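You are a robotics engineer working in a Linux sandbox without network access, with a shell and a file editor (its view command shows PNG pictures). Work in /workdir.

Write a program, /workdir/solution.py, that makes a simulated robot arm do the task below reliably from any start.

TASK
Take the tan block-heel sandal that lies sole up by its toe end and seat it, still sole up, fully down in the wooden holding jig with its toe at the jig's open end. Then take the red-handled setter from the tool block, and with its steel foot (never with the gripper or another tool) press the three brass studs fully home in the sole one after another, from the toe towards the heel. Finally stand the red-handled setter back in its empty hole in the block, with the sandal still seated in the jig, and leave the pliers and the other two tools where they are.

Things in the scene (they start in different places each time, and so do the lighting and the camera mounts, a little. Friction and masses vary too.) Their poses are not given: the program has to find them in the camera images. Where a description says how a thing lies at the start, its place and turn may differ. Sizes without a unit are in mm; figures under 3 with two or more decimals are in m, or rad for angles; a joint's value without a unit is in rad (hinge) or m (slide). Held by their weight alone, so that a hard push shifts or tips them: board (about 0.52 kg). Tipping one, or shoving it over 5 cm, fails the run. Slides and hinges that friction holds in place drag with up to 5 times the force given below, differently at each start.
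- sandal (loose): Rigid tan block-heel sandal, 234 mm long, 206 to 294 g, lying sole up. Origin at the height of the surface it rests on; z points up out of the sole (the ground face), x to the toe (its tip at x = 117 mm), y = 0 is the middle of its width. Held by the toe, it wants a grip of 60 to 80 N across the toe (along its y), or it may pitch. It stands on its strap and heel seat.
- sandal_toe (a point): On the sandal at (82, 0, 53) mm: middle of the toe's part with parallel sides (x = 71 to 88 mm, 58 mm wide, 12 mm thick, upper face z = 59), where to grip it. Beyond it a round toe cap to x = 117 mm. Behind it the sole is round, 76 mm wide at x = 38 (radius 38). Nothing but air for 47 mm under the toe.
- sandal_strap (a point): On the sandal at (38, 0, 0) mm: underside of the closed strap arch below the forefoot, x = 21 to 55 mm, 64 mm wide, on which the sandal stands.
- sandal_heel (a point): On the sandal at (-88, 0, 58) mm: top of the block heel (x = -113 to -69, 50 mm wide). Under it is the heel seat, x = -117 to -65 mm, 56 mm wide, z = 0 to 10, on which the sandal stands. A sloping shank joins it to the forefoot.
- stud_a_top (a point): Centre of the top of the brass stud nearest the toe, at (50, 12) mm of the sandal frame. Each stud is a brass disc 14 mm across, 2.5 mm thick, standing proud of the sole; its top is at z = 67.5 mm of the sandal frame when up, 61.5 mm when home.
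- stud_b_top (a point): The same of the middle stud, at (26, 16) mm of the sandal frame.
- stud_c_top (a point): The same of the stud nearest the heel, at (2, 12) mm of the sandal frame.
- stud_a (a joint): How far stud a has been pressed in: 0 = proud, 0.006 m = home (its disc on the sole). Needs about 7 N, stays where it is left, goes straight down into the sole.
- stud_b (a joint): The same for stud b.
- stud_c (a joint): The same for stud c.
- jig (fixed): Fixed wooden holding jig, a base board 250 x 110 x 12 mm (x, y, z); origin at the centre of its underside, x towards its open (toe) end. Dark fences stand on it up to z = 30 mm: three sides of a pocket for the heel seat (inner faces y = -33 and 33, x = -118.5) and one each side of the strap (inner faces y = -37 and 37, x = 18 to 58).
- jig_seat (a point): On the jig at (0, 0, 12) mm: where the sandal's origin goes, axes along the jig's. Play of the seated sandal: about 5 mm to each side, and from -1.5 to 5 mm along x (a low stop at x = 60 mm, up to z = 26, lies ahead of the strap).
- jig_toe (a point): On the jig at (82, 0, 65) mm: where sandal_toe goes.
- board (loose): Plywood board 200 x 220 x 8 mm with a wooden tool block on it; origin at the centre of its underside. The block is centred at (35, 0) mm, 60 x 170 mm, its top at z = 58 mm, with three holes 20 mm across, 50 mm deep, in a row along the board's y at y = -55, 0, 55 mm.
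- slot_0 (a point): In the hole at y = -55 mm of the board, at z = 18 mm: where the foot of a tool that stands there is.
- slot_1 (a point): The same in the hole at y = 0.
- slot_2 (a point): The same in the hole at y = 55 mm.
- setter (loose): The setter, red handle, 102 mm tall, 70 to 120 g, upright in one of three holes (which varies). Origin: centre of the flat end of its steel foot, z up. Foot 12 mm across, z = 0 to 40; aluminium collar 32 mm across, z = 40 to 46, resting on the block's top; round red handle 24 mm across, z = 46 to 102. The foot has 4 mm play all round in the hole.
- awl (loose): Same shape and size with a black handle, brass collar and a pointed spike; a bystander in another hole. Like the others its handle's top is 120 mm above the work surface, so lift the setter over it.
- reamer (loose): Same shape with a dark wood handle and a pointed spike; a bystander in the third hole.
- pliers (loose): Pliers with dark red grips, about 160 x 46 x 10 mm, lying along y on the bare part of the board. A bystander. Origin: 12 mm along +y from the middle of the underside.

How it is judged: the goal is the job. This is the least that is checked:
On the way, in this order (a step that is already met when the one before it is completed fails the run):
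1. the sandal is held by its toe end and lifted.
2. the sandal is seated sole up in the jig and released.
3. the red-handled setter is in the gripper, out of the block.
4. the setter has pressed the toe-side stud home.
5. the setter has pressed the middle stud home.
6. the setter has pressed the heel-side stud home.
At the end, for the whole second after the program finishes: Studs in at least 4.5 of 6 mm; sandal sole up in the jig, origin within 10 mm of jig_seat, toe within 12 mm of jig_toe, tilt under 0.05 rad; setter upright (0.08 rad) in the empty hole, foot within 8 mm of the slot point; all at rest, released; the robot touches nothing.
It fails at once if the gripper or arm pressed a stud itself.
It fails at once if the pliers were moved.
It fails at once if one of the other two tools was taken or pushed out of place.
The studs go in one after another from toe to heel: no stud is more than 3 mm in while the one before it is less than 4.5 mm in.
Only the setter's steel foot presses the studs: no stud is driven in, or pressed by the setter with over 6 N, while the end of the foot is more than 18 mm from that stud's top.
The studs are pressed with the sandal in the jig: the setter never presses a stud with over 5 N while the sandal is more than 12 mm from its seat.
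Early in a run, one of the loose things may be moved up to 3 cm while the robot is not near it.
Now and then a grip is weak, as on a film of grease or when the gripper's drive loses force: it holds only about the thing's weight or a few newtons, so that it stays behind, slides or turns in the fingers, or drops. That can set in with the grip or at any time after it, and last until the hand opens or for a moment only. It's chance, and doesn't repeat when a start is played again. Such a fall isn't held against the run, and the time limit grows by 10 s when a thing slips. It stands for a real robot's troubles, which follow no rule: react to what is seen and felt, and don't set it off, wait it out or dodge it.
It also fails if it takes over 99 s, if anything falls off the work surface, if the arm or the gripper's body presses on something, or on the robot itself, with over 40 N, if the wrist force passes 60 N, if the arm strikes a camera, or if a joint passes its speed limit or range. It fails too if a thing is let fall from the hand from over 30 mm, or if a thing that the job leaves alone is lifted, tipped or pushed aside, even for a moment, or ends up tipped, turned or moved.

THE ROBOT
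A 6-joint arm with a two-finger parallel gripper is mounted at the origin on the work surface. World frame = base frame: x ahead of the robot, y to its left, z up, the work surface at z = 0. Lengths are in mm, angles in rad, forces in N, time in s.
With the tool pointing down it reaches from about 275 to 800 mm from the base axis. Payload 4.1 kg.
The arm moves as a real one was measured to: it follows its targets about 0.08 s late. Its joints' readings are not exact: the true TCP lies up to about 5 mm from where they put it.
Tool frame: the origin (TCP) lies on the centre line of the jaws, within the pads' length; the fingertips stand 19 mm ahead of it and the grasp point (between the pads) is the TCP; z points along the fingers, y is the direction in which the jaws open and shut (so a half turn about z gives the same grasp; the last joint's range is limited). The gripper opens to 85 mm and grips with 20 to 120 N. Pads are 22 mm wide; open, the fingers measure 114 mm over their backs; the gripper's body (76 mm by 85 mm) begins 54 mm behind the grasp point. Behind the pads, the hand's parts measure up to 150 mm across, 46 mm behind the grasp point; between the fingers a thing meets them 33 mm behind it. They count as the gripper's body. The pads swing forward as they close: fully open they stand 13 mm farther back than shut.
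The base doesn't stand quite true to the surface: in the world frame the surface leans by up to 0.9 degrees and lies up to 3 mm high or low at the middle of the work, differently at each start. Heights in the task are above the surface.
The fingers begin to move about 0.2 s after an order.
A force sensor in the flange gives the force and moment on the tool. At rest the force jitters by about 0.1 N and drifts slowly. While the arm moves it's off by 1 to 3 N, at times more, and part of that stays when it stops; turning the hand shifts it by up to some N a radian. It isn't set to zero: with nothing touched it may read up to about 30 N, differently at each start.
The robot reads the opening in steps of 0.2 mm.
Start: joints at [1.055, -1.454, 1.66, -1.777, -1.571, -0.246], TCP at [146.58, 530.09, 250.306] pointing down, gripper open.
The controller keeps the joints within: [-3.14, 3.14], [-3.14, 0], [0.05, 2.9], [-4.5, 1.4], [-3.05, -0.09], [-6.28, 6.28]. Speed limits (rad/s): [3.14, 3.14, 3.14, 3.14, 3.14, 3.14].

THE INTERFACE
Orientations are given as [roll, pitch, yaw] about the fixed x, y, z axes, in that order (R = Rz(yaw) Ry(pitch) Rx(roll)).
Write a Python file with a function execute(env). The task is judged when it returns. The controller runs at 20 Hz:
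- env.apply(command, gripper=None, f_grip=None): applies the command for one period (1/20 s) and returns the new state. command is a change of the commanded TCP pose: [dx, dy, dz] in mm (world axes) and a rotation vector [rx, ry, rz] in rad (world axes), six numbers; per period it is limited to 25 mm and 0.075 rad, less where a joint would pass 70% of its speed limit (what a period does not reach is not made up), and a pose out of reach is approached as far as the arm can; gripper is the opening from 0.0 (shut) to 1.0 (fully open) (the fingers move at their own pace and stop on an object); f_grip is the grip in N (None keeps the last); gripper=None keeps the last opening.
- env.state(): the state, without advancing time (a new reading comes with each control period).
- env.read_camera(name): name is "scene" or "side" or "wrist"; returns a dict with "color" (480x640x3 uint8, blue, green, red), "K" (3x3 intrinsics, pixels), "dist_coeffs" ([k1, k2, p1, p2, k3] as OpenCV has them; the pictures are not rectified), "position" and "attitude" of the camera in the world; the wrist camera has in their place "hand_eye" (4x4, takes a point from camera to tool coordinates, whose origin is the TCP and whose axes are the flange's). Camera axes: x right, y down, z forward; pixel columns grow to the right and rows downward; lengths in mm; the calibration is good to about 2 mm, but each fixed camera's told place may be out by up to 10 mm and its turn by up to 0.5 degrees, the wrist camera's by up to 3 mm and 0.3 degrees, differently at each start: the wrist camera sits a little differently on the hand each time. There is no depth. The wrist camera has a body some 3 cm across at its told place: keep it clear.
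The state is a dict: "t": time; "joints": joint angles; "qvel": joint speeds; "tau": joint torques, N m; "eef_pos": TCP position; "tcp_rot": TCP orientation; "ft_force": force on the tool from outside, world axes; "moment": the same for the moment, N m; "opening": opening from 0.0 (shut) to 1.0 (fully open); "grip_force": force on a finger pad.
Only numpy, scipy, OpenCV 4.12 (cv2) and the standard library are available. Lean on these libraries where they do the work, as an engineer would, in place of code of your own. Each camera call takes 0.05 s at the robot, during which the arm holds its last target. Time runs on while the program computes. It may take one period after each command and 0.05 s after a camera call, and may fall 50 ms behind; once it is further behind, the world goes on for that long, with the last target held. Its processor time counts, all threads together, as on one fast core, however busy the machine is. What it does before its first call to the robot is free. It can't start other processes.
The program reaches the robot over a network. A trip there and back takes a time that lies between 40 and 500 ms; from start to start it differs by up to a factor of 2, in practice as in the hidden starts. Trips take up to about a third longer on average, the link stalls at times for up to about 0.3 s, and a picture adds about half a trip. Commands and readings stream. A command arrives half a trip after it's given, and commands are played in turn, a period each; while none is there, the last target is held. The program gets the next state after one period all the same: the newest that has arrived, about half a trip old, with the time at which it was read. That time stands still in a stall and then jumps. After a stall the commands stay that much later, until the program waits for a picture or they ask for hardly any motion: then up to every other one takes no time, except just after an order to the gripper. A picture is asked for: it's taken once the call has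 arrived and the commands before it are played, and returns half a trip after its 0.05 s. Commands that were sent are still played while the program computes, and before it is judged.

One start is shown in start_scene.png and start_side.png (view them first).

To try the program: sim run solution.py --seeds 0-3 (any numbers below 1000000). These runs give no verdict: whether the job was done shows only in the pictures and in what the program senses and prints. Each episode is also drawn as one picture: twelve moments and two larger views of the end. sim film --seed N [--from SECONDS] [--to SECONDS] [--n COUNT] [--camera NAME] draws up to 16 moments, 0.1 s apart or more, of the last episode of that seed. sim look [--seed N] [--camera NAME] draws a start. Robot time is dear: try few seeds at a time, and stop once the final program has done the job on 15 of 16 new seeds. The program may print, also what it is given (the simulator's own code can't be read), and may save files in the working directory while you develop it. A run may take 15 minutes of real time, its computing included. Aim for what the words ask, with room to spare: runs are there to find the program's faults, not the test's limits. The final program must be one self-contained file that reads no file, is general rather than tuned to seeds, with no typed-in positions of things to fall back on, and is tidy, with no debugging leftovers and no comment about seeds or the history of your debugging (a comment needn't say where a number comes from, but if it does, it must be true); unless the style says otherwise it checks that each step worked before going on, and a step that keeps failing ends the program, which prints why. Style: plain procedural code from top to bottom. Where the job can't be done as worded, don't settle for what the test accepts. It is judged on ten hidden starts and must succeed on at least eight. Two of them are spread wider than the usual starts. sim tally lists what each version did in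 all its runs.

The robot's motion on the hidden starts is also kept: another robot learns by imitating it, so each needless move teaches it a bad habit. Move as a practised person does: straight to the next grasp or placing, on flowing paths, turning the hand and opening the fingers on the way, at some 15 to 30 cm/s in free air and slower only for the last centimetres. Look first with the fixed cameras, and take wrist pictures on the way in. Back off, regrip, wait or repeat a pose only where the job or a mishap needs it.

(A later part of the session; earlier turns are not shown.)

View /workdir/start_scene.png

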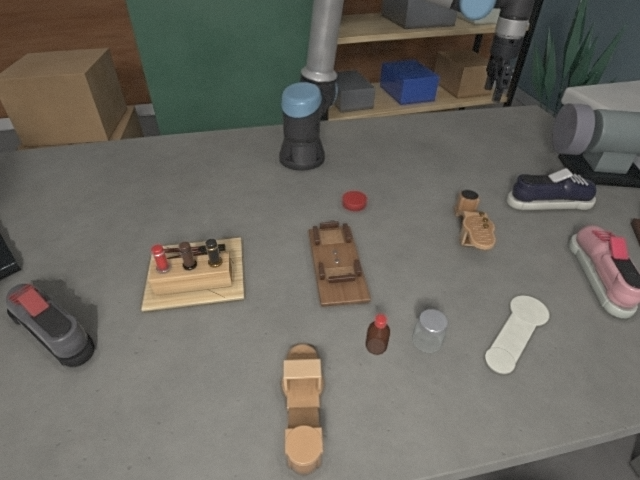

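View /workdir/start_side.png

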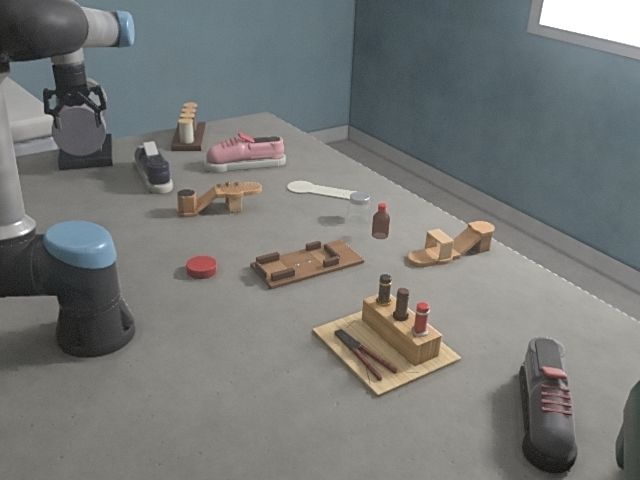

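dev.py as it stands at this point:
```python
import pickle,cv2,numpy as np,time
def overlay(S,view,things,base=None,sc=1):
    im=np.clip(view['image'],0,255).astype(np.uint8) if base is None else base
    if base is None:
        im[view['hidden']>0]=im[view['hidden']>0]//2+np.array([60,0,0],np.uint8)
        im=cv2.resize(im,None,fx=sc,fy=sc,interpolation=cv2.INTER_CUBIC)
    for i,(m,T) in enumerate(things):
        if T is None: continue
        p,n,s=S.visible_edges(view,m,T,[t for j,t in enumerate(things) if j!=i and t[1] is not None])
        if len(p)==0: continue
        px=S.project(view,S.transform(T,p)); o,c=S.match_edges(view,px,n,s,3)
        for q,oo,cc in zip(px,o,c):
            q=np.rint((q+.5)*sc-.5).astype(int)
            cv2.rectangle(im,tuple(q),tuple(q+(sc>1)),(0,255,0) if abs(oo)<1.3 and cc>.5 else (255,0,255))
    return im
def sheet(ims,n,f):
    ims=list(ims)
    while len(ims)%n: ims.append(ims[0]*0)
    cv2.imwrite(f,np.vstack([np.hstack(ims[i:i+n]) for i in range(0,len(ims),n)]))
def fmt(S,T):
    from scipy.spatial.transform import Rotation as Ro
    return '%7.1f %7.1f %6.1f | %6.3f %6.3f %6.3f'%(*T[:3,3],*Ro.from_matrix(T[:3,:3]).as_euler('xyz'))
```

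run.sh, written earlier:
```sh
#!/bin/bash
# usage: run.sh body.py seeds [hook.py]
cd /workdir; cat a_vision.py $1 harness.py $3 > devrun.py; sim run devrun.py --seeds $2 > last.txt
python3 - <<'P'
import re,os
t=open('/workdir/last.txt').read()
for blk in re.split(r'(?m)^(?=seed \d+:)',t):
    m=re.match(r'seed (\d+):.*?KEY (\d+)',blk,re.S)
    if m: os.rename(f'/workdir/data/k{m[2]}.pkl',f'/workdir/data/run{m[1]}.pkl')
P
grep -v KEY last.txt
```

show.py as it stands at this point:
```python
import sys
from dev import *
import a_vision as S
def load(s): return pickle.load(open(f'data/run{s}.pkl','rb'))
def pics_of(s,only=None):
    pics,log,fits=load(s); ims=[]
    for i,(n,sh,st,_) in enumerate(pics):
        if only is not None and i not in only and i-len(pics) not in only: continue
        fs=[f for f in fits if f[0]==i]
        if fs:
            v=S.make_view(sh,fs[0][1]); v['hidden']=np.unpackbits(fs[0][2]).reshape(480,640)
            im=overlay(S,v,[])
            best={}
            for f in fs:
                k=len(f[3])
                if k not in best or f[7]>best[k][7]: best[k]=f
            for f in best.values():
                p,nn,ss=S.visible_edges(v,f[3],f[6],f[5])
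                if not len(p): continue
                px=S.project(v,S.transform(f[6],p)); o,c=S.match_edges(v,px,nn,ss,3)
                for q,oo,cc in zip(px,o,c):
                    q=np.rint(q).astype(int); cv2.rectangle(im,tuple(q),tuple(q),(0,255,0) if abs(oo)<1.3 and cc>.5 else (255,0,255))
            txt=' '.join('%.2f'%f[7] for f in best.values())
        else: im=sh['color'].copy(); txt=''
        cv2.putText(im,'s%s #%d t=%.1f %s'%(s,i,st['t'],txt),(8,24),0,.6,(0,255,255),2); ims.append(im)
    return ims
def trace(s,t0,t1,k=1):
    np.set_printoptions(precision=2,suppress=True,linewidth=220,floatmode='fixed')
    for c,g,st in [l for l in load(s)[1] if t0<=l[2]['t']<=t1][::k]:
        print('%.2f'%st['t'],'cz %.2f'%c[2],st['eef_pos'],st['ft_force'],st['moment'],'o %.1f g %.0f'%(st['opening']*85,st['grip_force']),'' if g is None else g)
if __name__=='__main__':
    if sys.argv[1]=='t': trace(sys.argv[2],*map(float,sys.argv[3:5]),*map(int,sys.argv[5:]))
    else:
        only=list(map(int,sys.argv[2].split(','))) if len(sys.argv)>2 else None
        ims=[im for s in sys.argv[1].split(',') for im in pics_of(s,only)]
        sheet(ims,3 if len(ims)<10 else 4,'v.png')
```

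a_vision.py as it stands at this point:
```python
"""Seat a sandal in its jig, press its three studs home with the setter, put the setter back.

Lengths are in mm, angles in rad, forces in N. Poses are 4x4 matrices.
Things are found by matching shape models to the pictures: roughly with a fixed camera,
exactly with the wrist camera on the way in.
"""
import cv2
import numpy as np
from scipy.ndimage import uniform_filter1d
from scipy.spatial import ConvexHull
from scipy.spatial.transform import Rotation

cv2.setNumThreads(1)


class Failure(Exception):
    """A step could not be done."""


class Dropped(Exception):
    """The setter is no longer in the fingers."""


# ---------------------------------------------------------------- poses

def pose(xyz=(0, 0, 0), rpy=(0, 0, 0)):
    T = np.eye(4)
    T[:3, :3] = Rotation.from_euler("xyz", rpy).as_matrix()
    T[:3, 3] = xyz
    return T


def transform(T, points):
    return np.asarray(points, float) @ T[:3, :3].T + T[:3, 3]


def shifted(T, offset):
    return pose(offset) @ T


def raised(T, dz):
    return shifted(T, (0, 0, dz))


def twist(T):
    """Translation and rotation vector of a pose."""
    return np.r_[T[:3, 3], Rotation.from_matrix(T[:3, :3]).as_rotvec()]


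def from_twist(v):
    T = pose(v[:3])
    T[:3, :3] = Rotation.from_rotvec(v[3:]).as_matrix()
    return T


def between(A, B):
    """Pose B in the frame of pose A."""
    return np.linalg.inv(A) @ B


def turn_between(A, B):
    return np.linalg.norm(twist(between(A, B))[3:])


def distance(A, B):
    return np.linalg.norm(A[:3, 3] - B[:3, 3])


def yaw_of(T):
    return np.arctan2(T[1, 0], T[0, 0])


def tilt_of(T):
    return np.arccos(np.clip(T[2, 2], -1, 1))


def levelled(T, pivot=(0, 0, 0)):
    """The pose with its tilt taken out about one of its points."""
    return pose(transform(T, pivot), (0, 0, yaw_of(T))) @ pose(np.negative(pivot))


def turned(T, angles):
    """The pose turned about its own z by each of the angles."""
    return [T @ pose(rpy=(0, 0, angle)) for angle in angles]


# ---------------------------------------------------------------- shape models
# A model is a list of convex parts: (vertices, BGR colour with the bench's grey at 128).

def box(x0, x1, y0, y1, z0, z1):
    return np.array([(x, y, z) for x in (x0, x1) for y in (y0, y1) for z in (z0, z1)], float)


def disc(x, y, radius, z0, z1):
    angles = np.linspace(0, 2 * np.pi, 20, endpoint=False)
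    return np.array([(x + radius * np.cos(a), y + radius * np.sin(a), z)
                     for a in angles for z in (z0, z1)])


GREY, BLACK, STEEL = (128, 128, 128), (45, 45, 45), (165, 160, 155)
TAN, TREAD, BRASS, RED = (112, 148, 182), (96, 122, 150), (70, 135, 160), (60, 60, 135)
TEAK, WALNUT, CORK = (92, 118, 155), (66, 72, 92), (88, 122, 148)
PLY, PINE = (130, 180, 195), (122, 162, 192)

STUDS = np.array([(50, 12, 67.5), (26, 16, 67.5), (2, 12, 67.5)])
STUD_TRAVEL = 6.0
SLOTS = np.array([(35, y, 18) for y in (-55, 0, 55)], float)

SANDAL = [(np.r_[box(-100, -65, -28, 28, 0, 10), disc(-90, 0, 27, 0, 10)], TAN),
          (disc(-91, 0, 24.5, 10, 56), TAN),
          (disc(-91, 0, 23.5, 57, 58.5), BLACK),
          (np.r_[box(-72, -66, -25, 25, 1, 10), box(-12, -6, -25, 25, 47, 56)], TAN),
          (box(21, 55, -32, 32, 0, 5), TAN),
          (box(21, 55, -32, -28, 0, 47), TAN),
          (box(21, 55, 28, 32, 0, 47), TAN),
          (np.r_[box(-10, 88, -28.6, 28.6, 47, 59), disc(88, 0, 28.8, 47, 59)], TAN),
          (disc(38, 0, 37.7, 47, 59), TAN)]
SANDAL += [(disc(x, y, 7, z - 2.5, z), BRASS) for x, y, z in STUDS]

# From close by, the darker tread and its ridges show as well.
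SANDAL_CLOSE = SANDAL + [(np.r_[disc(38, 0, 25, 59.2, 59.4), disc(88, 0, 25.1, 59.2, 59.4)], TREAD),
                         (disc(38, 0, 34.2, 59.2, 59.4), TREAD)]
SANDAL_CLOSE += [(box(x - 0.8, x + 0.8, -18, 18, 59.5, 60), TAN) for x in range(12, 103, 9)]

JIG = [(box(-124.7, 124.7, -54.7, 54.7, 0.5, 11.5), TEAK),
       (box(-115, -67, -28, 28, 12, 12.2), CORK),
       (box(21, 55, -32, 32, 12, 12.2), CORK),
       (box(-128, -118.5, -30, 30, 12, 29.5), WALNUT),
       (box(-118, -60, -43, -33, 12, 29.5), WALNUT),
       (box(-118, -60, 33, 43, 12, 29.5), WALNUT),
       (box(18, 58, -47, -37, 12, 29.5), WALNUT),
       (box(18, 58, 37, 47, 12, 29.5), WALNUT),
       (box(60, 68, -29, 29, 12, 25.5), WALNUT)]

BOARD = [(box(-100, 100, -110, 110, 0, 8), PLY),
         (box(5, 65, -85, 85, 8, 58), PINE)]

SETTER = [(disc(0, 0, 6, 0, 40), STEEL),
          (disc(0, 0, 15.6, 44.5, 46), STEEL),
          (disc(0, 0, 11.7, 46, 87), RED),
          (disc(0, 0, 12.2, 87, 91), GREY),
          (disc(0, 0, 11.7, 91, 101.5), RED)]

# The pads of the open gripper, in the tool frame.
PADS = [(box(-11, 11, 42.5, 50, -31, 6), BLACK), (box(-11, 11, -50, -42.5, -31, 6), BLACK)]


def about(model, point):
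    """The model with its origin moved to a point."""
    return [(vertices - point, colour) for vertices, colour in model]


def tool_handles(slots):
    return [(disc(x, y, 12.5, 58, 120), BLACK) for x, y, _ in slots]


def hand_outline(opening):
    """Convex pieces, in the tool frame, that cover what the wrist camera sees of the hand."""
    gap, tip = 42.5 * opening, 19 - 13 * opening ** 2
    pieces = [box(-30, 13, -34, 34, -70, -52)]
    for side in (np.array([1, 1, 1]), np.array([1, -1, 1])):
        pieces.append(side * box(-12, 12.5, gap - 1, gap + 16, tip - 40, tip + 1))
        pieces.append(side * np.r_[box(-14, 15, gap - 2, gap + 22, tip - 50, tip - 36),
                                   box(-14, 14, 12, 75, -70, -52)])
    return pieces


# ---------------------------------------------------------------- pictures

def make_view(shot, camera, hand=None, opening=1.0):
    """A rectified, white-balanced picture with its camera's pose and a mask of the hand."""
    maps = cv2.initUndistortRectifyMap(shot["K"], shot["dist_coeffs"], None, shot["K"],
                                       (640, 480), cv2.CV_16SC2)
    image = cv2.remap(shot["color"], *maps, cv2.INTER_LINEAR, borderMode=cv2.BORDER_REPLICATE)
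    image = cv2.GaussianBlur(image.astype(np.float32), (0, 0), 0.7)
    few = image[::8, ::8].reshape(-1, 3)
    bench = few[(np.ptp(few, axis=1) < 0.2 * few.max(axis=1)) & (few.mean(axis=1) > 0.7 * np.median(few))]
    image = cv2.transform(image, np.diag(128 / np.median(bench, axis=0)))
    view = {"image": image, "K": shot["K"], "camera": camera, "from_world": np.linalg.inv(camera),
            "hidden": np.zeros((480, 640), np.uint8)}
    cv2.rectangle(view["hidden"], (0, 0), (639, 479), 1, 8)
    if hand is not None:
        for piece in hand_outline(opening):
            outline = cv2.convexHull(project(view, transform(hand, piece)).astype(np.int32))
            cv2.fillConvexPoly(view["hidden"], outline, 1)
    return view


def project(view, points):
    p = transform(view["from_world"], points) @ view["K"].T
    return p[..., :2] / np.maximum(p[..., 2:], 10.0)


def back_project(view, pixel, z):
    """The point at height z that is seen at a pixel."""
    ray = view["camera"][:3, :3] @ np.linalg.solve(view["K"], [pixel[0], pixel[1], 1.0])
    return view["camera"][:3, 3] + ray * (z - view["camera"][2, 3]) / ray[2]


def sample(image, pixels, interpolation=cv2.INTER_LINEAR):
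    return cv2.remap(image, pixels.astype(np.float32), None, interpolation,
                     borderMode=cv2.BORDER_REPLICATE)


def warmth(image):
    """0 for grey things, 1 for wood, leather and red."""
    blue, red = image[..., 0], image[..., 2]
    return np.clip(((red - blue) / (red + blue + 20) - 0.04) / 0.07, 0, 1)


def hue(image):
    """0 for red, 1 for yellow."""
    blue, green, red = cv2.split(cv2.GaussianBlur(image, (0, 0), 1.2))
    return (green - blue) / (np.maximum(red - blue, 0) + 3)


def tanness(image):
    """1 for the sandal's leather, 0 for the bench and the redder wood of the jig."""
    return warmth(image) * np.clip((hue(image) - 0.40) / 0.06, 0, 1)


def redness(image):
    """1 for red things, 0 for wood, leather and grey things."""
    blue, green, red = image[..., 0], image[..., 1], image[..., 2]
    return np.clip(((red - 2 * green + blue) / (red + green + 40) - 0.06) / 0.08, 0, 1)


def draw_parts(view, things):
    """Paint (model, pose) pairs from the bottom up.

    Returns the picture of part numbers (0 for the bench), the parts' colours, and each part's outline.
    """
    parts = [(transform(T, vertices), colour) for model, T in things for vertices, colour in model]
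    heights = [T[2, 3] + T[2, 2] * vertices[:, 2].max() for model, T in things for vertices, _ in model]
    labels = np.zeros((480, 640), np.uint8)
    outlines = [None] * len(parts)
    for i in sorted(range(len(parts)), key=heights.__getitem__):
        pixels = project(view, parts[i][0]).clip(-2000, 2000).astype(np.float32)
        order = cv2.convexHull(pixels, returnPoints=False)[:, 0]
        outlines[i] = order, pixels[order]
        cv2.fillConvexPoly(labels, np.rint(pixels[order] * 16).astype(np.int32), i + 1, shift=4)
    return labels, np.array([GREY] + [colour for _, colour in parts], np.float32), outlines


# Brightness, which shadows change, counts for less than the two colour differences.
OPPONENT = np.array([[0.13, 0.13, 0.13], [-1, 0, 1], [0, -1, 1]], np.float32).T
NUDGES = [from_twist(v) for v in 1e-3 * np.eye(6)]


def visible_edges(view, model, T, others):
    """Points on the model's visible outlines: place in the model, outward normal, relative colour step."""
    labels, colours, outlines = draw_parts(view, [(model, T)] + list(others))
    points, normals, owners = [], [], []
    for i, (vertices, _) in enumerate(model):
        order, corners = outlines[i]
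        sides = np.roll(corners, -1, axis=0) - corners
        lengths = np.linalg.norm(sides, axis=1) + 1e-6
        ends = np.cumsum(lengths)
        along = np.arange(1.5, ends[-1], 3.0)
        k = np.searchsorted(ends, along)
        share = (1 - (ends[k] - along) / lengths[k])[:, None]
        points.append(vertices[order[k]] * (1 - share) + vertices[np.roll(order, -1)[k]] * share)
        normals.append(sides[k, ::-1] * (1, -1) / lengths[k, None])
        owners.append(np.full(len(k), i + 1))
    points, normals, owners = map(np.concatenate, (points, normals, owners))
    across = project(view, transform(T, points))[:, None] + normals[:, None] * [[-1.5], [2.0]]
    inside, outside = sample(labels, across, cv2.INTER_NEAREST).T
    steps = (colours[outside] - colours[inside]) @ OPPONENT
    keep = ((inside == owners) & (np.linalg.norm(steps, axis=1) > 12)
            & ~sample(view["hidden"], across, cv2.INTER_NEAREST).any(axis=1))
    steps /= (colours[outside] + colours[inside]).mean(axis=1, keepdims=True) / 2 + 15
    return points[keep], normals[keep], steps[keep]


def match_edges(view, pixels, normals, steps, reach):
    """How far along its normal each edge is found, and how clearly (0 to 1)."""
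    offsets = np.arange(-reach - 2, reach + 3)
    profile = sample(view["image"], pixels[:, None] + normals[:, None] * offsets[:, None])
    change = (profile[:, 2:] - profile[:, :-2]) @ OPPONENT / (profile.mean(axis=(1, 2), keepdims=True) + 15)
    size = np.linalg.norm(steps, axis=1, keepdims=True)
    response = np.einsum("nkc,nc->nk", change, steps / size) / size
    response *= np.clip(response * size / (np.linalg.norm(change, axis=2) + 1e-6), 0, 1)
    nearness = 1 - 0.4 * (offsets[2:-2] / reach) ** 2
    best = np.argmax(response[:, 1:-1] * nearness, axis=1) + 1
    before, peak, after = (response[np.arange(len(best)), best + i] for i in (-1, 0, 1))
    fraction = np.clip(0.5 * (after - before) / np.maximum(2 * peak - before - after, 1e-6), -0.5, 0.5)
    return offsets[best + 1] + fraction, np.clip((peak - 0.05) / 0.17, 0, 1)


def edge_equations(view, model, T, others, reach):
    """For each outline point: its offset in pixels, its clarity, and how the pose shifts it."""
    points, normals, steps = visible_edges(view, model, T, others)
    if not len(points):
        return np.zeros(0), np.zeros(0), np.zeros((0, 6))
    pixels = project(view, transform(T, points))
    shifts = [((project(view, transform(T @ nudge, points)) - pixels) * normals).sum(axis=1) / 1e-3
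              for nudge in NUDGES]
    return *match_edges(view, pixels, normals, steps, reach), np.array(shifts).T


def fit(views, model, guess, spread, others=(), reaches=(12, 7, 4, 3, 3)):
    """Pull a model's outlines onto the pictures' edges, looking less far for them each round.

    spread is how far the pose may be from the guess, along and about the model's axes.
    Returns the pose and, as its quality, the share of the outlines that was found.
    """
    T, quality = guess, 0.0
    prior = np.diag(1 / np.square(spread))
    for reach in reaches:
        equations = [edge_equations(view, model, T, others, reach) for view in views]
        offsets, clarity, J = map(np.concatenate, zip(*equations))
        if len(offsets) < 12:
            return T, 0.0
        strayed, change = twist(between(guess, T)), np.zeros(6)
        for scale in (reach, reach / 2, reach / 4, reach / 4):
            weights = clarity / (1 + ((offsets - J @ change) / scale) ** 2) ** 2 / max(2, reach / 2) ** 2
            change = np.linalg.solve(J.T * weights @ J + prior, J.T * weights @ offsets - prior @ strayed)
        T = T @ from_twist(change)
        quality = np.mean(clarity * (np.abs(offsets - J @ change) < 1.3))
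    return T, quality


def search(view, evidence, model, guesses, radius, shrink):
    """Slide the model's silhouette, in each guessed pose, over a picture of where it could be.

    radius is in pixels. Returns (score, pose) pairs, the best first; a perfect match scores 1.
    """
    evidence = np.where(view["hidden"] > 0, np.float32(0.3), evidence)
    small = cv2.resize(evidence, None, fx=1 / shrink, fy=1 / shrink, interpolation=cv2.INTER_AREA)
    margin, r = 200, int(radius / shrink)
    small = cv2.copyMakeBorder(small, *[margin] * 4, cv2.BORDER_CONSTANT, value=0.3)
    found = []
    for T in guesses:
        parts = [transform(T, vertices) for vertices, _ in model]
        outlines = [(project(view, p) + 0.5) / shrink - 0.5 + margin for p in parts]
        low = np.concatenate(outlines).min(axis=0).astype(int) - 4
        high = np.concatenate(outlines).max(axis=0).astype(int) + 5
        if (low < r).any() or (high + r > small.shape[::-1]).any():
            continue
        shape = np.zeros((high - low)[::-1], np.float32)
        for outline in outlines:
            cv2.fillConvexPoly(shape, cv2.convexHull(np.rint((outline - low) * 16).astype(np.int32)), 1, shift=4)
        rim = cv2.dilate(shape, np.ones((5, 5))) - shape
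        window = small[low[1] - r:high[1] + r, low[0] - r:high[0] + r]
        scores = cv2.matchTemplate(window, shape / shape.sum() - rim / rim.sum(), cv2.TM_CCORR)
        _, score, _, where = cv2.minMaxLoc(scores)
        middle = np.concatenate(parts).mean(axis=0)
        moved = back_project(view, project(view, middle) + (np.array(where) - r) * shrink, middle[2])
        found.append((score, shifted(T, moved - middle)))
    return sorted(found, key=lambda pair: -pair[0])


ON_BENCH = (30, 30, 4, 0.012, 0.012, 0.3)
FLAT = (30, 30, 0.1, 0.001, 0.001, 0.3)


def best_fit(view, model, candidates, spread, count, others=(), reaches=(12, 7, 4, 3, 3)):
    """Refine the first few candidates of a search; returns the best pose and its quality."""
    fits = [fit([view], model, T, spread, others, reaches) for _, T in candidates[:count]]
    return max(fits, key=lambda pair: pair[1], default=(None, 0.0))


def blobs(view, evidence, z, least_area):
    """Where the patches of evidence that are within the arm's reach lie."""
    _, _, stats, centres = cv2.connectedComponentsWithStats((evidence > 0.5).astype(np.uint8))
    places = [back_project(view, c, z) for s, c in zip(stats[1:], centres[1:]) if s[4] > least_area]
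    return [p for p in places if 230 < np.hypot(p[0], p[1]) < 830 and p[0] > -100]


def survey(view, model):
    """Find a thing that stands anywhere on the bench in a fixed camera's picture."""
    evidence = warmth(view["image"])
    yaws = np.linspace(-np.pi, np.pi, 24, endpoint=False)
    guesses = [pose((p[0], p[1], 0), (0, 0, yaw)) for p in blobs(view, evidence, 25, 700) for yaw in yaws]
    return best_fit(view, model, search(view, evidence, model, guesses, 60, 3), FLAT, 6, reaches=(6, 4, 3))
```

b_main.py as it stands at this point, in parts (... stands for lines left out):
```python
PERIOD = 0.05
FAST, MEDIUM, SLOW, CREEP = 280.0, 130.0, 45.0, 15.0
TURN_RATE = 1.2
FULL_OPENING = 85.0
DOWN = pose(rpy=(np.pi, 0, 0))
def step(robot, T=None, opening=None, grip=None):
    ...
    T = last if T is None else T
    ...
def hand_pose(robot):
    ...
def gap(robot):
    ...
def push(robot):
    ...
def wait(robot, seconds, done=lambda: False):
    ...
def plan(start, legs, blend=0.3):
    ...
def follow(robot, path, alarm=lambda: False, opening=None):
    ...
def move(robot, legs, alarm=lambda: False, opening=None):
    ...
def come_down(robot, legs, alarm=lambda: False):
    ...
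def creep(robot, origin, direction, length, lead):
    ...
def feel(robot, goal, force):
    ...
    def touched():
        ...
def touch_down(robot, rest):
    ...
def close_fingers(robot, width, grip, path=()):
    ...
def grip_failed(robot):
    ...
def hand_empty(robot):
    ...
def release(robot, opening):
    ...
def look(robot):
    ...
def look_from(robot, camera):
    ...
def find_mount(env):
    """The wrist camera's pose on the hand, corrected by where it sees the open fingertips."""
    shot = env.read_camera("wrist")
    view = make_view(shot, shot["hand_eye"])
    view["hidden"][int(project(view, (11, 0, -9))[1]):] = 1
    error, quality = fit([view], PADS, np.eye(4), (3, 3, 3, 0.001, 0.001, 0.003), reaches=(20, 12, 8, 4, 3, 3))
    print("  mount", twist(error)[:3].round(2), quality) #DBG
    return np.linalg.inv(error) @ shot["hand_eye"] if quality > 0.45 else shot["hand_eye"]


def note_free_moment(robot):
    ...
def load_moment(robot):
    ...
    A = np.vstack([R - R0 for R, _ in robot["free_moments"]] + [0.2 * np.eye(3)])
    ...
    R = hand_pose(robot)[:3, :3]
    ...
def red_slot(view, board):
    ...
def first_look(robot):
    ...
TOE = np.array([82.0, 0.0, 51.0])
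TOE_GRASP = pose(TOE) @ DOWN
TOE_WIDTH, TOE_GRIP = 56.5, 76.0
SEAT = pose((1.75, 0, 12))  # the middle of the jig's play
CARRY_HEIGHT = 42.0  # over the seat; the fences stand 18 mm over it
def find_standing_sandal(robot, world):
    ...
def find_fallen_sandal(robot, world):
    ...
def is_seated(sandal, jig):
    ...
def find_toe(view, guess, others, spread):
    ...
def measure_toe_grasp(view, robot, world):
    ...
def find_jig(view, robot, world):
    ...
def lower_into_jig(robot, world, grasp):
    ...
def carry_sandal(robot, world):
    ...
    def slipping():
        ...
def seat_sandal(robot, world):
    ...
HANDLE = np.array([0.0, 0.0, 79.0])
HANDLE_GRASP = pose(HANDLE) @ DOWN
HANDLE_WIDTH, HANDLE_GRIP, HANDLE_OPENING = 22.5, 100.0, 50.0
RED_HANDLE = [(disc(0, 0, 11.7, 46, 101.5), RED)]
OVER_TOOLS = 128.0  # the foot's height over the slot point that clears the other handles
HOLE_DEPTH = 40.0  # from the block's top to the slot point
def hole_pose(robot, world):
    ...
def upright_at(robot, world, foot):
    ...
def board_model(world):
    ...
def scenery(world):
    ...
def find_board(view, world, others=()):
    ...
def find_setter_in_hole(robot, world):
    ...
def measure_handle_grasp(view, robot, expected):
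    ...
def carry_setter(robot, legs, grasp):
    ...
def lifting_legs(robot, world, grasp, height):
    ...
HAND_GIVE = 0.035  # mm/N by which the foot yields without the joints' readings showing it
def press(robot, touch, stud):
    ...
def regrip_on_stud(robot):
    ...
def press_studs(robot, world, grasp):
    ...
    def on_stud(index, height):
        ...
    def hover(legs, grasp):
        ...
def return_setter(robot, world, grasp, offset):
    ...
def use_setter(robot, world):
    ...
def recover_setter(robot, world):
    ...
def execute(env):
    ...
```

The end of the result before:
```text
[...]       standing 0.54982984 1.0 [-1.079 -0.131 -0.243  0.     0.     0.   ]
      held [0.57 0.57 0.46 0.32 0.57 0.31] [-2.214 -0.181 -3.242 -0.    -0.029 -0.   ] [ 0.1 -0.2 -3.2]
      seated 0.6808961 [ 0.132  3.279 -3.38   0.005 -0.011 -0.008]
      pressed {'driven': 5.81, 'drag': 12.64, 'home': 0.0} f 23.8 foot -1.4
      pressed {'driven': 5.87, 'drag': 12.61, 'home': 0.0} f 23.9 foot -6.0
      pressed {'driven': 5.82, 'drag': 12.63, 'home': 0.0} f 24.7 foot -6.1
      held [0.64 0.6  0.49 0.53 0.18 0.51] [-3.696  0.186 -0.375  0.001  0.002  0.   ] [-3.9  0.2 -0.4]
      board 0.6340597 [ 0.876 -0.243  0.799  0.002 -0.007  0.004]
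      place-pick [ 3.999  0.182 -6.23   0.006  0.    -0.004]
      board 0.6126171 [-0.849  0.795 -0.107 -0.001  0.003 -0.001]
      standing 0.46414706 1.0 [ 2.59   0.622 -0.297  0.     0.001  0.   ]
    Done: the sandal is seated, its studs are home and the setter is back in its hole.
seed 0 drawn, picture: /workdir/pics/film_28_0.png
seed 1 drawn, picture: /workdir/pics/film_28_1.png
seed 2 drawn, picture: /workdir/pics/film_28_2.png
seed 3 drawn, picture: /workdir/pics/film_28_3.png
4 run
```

```bash
cd /workdir; cat > t14.py <<'E'
from show import *
from scipy.optimize import least_squares
from scipy.spatial.transform import Rotation as Ro
np.set_printoptions(precision=4,suppress=True,linewidth=200)
def calib(items):
    sift=cv2.SIFT_create(contrastThreshold=0.012); F=[]
    for sh,st in items:
        H=S.pose(st['eef_pos'],st['tcp_rot']); v=S.make_view(sh,H@sh['hand_eye'],H,st['opening'])
        m=(cv2.dilate(v['hidden'],np.ones((15,15)))==0).astype(np.uint8)
        k,d=sift.detectAndCompute(cv2.cvtColor(sh['color'],cv2.COLOR_BGR2GRAY),m); F.append((np.array([p.pt for p in k])-.25,d,H))
    K=sh['K'];HE=sh['hand_eye']; M=[]
    for i in range(len(F)):
        for j in range(i):
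            if S.distance(F[i][2],F[j][2])>220 or (S.distance(F[i][2],F[j][2])<5 and S.turn_between(F[i][2],F[j][2])<.1): continue
            ms=[a for a,b in cv2.BFMatcher().knnMatch(F[i][1],F[j][1],k=2) if a.distance<.7*b.distance]
            if ms: M.append((i,j,F[i][0][[a.queryIdx for a in ms]],F[j][0][[a.trainIdx for a in ms]]))
    def res(x,ret=False):
        k=K.copy();k[0,0]*=1+x[0];k[1,1]*=1+x[0];k[:2,2]+=x[1:3];dc=sh['dist_coeffs']+[x[3],0,0,0,0];he=HE@S.from_twist(x[4:10]);out=[]
        for i,j,a,b in M:
            A=F[i][2]@he;B=F[j][2]@he
            ra=np.c_[cv2.undistortPoints(a[:,None],k,dc)[:,0],np.ones(len(a))]@A[:3,:3].T; rb=np.c_[cv2.undistortPoints(b[:,None],k,dc)[:,0],np.ones(len(a))]@B[:3,:3].T
            t=B[:3,3]-A[:3,3]; na=np.cross(t,ra);nb=np.cross(t,rb)
            out.append((na*rb).sum(1)/np.sqrt((na**2).sum(1)+(nb**2).sum(1))*433)
        return np.concatenate(out)
    sg=np.array([.03,6,6,.03,3,3,3,.01,.01,.01]); x=np.zeros(10)
    keep=np.abs(res(x))<8
    for sc in (2,.6,.3):
        r=least_squares(lambda x:np.r_[res(x)[keep],.3*x/sg],x,loss='cauchy',f_scale=sc,x_scale=sg); x=r.x
    e=res(x)[keep]; print(keep.sum(),np.median(abs(res(x*0)[keep])),np.median(abs(e)),x,'\n  sd',np.sqrt(np.diag(np.linalg.inv(r.jac.T@r.jac)))*.3)
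if __name__=='__main__':
    pics,log=pickle.load(open('data/p1.pkl','rb')); calib([(p[1],p[2]) for p in pics[1:]])
E
python3 t14.py
```

```text
1023 0.803331816081895 0.22677735355504408 [ 0.0045  3.0437 -2.7588  0.0102 -1.4583 -1.6929 -0.3842  0.0019  0.0064  0.0074] 
  sd [0.0024 0.5746 1.1538 0.003  0.1202 0.9802 3.0158 0.0024 0.0013 0.0002]
```

```bash
cd /workdir; cat > hook_cal.py <<'E'
def _execute(env):
    state = env.state()
    robot = {"env": env, "state": state, "recent": [state], "free_moments": [], "target": pose(state["eef_pos"], state["tcp_rot"])}
    world = first_look(robot); robot["mount"] = find_mount(env)
    c = world["board"] @ pose((0,0,20))
    for x,y,yaw,tilt,d in ((0,90,0,0,190),(0,0,0,0,260),(0,-90,0,0,180),(0,-40,-.8,.3,190),(30,0,-1.57,0,170),(-60,0,-1.57,0,200),(0,0,-1.57,-.35,210),(0,0,-2.3,0,230),(0,0,-3.0,.1,190)):
        move(robot,[(c@pose((x,y,0),(0,0,yaw))@pose(rpy=(0,tilt,0))@pose((0,0,d))@DOWN,300)]); wait(robot,.1); look(robot)
E
./run.sh b_main.py 5-7 hook_cal.py | grep -E "seed|mount"; cat > t15.py <<'E'
from t14 import *
for s in (5,6,7):
    pics=load(s)[0]; pickle.dump(pics,open(f'data/cal{s}.pkl','wb')); calib([(p[1],p[2]) for p in pics[3:]])
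E
python3 t15.py
```

```text
seed 5: ran (16.22 s, 0.25 s of it while the program computed)
      mount [0.09 2.12 0.48] 0.8490566
seed 6: ran (16.21 s, 0.16 s of it while the program computed)
      mount [-2.04  2.29 -2.98] 0.9982908
seed 7: ran (17.23 s, 0.27 s of it while the program computed)
      mount [-2.06  0.58 -1.49] 1.0
seed 5 drawn, picture: /workdir/pics/film_31_5.png
seed 6 drawn, picture: /workdir/pics/film_31_6.png
seed 7 drawn, picture: /workdir/pics/film_31_7.png
1911 1.6046224148637604 0.4053969940296752 [-0.0071  0.1981 -1.1241 -0.0013 -2.5061  1.2697  1.3409  0.0015  0.0006  0.0028] 
  sd [0.0016 0.2981 0.4911 0.0014 0.1895 0.1777 0.5416 0.001  0.0005 0.0002]
1861 1.573167521081536 0.34779056012305126 [-0.0003  0.6151  0.1036 -0.0018 -2.455  -1.8161  2.1351 -0.0003  0.0022  0.0081] 
  sd [0.0015 0.2884 0.4312 0.0013 0.1568 0.1711 0.5125 0.0009 0.0005 0.0003]
1806 1.258121789843139 0.4504852815646679 [-0.0038  0.9483 -0.531  -0.0027  0.1776 -1.6321  1.3243  0.001  -0.0013  0.0082] 
  sd [0.0019 0.3055 0.5327 0.0013 0.1851 0.2094 0.6375 0.0011 0.0005 0.0002]
```

```bash
cd /workdir; sed -i 's/box(-11, 11, 42.5, 50, -31, 6), BLACK), (box(-11, 11, -50, -42.5, -31, 6)/box(-10.2, 10.2, 42.5, 50, -31, 6.5), BLACK), (box(-10.2, 10.2, -50, -42.5, -31, 6.5)/; s/box(-10, 88, -28.6, 28.6, 47, 59), disc(88, 0, 28.8, 47, 59)/box(-10, 88, -29, 29, 47, 59), disc(88, 0, 29, 47, 59)/; s/disc(38, 0, 37.7, 47, 59)/disc(38, 0, 38, 47, 59)/' a_vision.py; sed -i 's/(3, 3, 3, 0.001, 0.001, 0.003)/(3, 3, 3, 0.001, 0.001, 0.01)/' b_main.py
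cat > lib.py <<'E'
import types,sys
from dev import *
M=types.ModuleType('M'); exec(open('a_vision.py').read()+open('b_main.py').read(),M.__dict__); S=M
np.set_printoptions(precision=3,suppress=True,linewidth=200)
def load(s): return pickle.load(open(f'data/run{s}.pkl','rb'))
class Env:
    def __init__(s,sh): s.sh=sh
    def read_camera(s,n): return s.sh
def views(pics):
    mount=S.find_mount(Env([p for p in pics if p[0]=='wrist'][0][1])); out=[]
    for n,sh,st,_ in pics:
        H=S.pose(st['eef_pos'],st['tcp_rot'])
        out.append(S.make_view(sh,H@mount,H,st['opening']) if n=='wrist' else S.make_view(sh,S.pose(sh['position'],sh['attitude']))); out[-1]['hand']=H
    return out
E
cat > t16.py <<'E'
from lib import *
for s in (5,6,7):
    pics=pickle.load(open(f'data/cal{s}.pkl','rb')); V=views(pics)
    b,_=S.survey(V[0],S.BOARD+S.tool_handles(S.SLOTS)); w={'board':b,'slot':S.red_slot(V[0],b)}
    S.find_board(V[4],w); m=S.board_model(w)
    J,q=S.fit(V[3:],m,w['board'],S.ON_BENCH); print('joint',fmt(S,J),q)
    for v in V[3:]:
        T,q=S.fit([v],m,J,S.ON_BENCH);T2,q2=S.fit([v],S.BOARD,J,S.ON_BENCH,[(m[2:],J)]); print('   ',S.twist(S.between(J,T)),'%.2f'%q,S.twist(S.between(J,T2)))
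    h=J@S.pose(S.SLOTS[w['slot']]); T,q=S.fit(V[3:],S.SETTER,h,(4,4,8,.002,.002,.001),[(m,J)],(8,5,3,3,3)); print('setter',S.twist(S.between(h,T)),q)
E
python3 t16.py
```

```text
  mount [ 0.89  2.16 -0.03] 0.8663129
  board 0.52134377 [ 0.592  8.786 -3.24   0.007  0.014  0.004]
joint   485.6  -280.2   -4.1 |  0.011 -0.003 -0.295 0.5363232
    [ 0.379  1.236 -1.321 -0.007  0.005  0.002] 0.49 [ 0.634  1.025 -0.495  0.004 -0.002  0.002]
    [ 1.484  0.571  1.01   0.004  0.011 -0.   ] 0.54 [ 1.574  0.66   0.819  0.     0.018 -0.   ]
    [ 0.792 -0.314  1.053 -0.009 -0.004 -0.   ] 0.52 [ 0.783 -0.298  1.143 -0.01  -0.005 -0.001]
    [-0.244  0.862 -0.471 -0.004  0.002  0.003] 0.58 [-0.122  0.809 -0.255 -0.005  0.001  0.002]
    [-0.515 -0.5   -1.117  0.005  0.003 -0.001] 0.56 [-0.012 -0.376  0.222 -0.006 -0.002  0.001]
    [-0.038 -0.098  0.809 -0.002 -0.    -0.   ] 0.65 [-0.056 -0.086  0.817 -0.003 -0.002 -0.   ]
    [-1.093 -0.326 -1.445  0.004  0.004 -0.   ] 0.56 [-0.549 -0.689  0.136  0.018  0.003 -0.004]
    [-0.342 -0.009  0.561  0.005 -0.01  -0.001] 0.64 [-0.25   0.141  1.018 -0.004 -0.002 -0.   ]
    [-0.273  0.17  -0.169 -0.     0.003 -0.001] 0.62 [-0.263  0.274  0.165 -0.005  0.005 -0.001]
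setter [ 0.373 -0.627 -0.55   0.    -0.    -0.   ] 0.5295755
  mount [-1.22  2.33 -3.5 ] 0.9722222
  board 0.6071812 [ 1.561  2.967  1.393 -0.     0.006  0.006]
joint   498.9  -340.6    1.3 |  0.007  0.000  0.185 0.53945124
    [ 0.611  0.819  0.392  0.004  0.001 -0.002] 0.52 [ 0.654  0.8    0.418  0.005  0.003 -0.002]
    [ 0.075  0.871  0.159 -0.004  0.005  0.001] 0.61 [ 0.235  0.614  0.556  0.005  0.004 -0.001]
    [-0.8   -0.078 -0.234  0.005  0.006  0.   ] 0.54 [-0.674  0.161  0.623 -0.007  0.002  0.   ]
    [-0.671  2.004 -0.999  0.003  0.01  -0.001] 0.55 [-0.246  1.654  0.204 -0.008  0.001 -0.001]
    [-0.004 -0.343 -0.593  0.007  0.001 -0.001] 0.55 [-0.001 -0.152 -0.585 -0.003  0.003  0.   ]
    [-0.013  0.065 -0.116  0.003 -0.007  0.   ] 0.61 [ 0.209  0.189  0.476 -0.009  0.009  0.   ]
    [-0.183 -0.324 -0.507 -0.005 -0.003  0.002] 0.60 [ 0.185 -0.543 -0.154  0.003  0.009  0.001]
    [ 0.124 -0.156 -0.219  0.002 -0.005 -0.001] 0.66 [ 0.285 -0.086  0.147 -0.004  0.006 -0.001]
    [-0.046 -0.401 -0.22  -0.006  0.003 -0.001] 0.65 [-0.024 -0.355 -0.096 -0.007  0.005 -0.001]
setter [-0.636  1.56   1.37   0.     0.     0.   ] 0.47273877
  mount [-1.29  0.57 -1.92] 1.0
  board 0.7249203 [14.376 -0.251 -2.62   0.007 -0.006  0.007]
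joint   387.8  -320.5   -3.4 |  0.018 -0.007 -0.365 0.6190532
    [ 0.761  0.514  0.1   -0.001 -0.     0.002] 0.68 [ 0.787  0.459  0.256  0.001 -0.001  0.001]
    [ 0.355  0.073  0.785 -0.006  0.001  0.001] 0.72 [ 0.37   0.042  0.865 -0.004  0.001  0.001]
    [-0.287 -1.001  0.484 -0.004  0.001  0.001] 0.66 [-0.257 -0.758  0.671 -0.012  0.     0.002]
    [-0.03   0.599  0.973 -0.011 -0.005 -0.001] 0.59 [-0.024  0.633  0.926 -0.013 -0.003 -0.   ]
    [-0.07  -0.26  -0.11   0.002 -0.001 -0.   ] 0.69 [-0.1   -0.137 -0.21  -0.009 -0.     0.001]
    [-0.136  0.22  -0.286  0.002 -0.001 -0.   ] 0.67 [-0.117  0.278  0.183 -0.004  0.008 -0.   ]
    [-0.55  -0.317 -1.101 -0.004  0.002  0.   ] 0.67 [-0.449 -0.422 -0.967  0.     0.008 -0.   ]
    [ 0.14   0.253 -0.204  0.002 -0.001 -0.   ] 0.67 [ 0.156  0.417  0.052 -0.005  0.004 -0.001]
    [ 0.736 -0.016  0.308  0.    -0.013  0.   ] 0.72 [ 0.732  0.054  0.506 -0.004 -0.008 -0.   ]
setter [-0.588  0.233  0.8   -0.    -0.    -0.   ] 0.4731664
```

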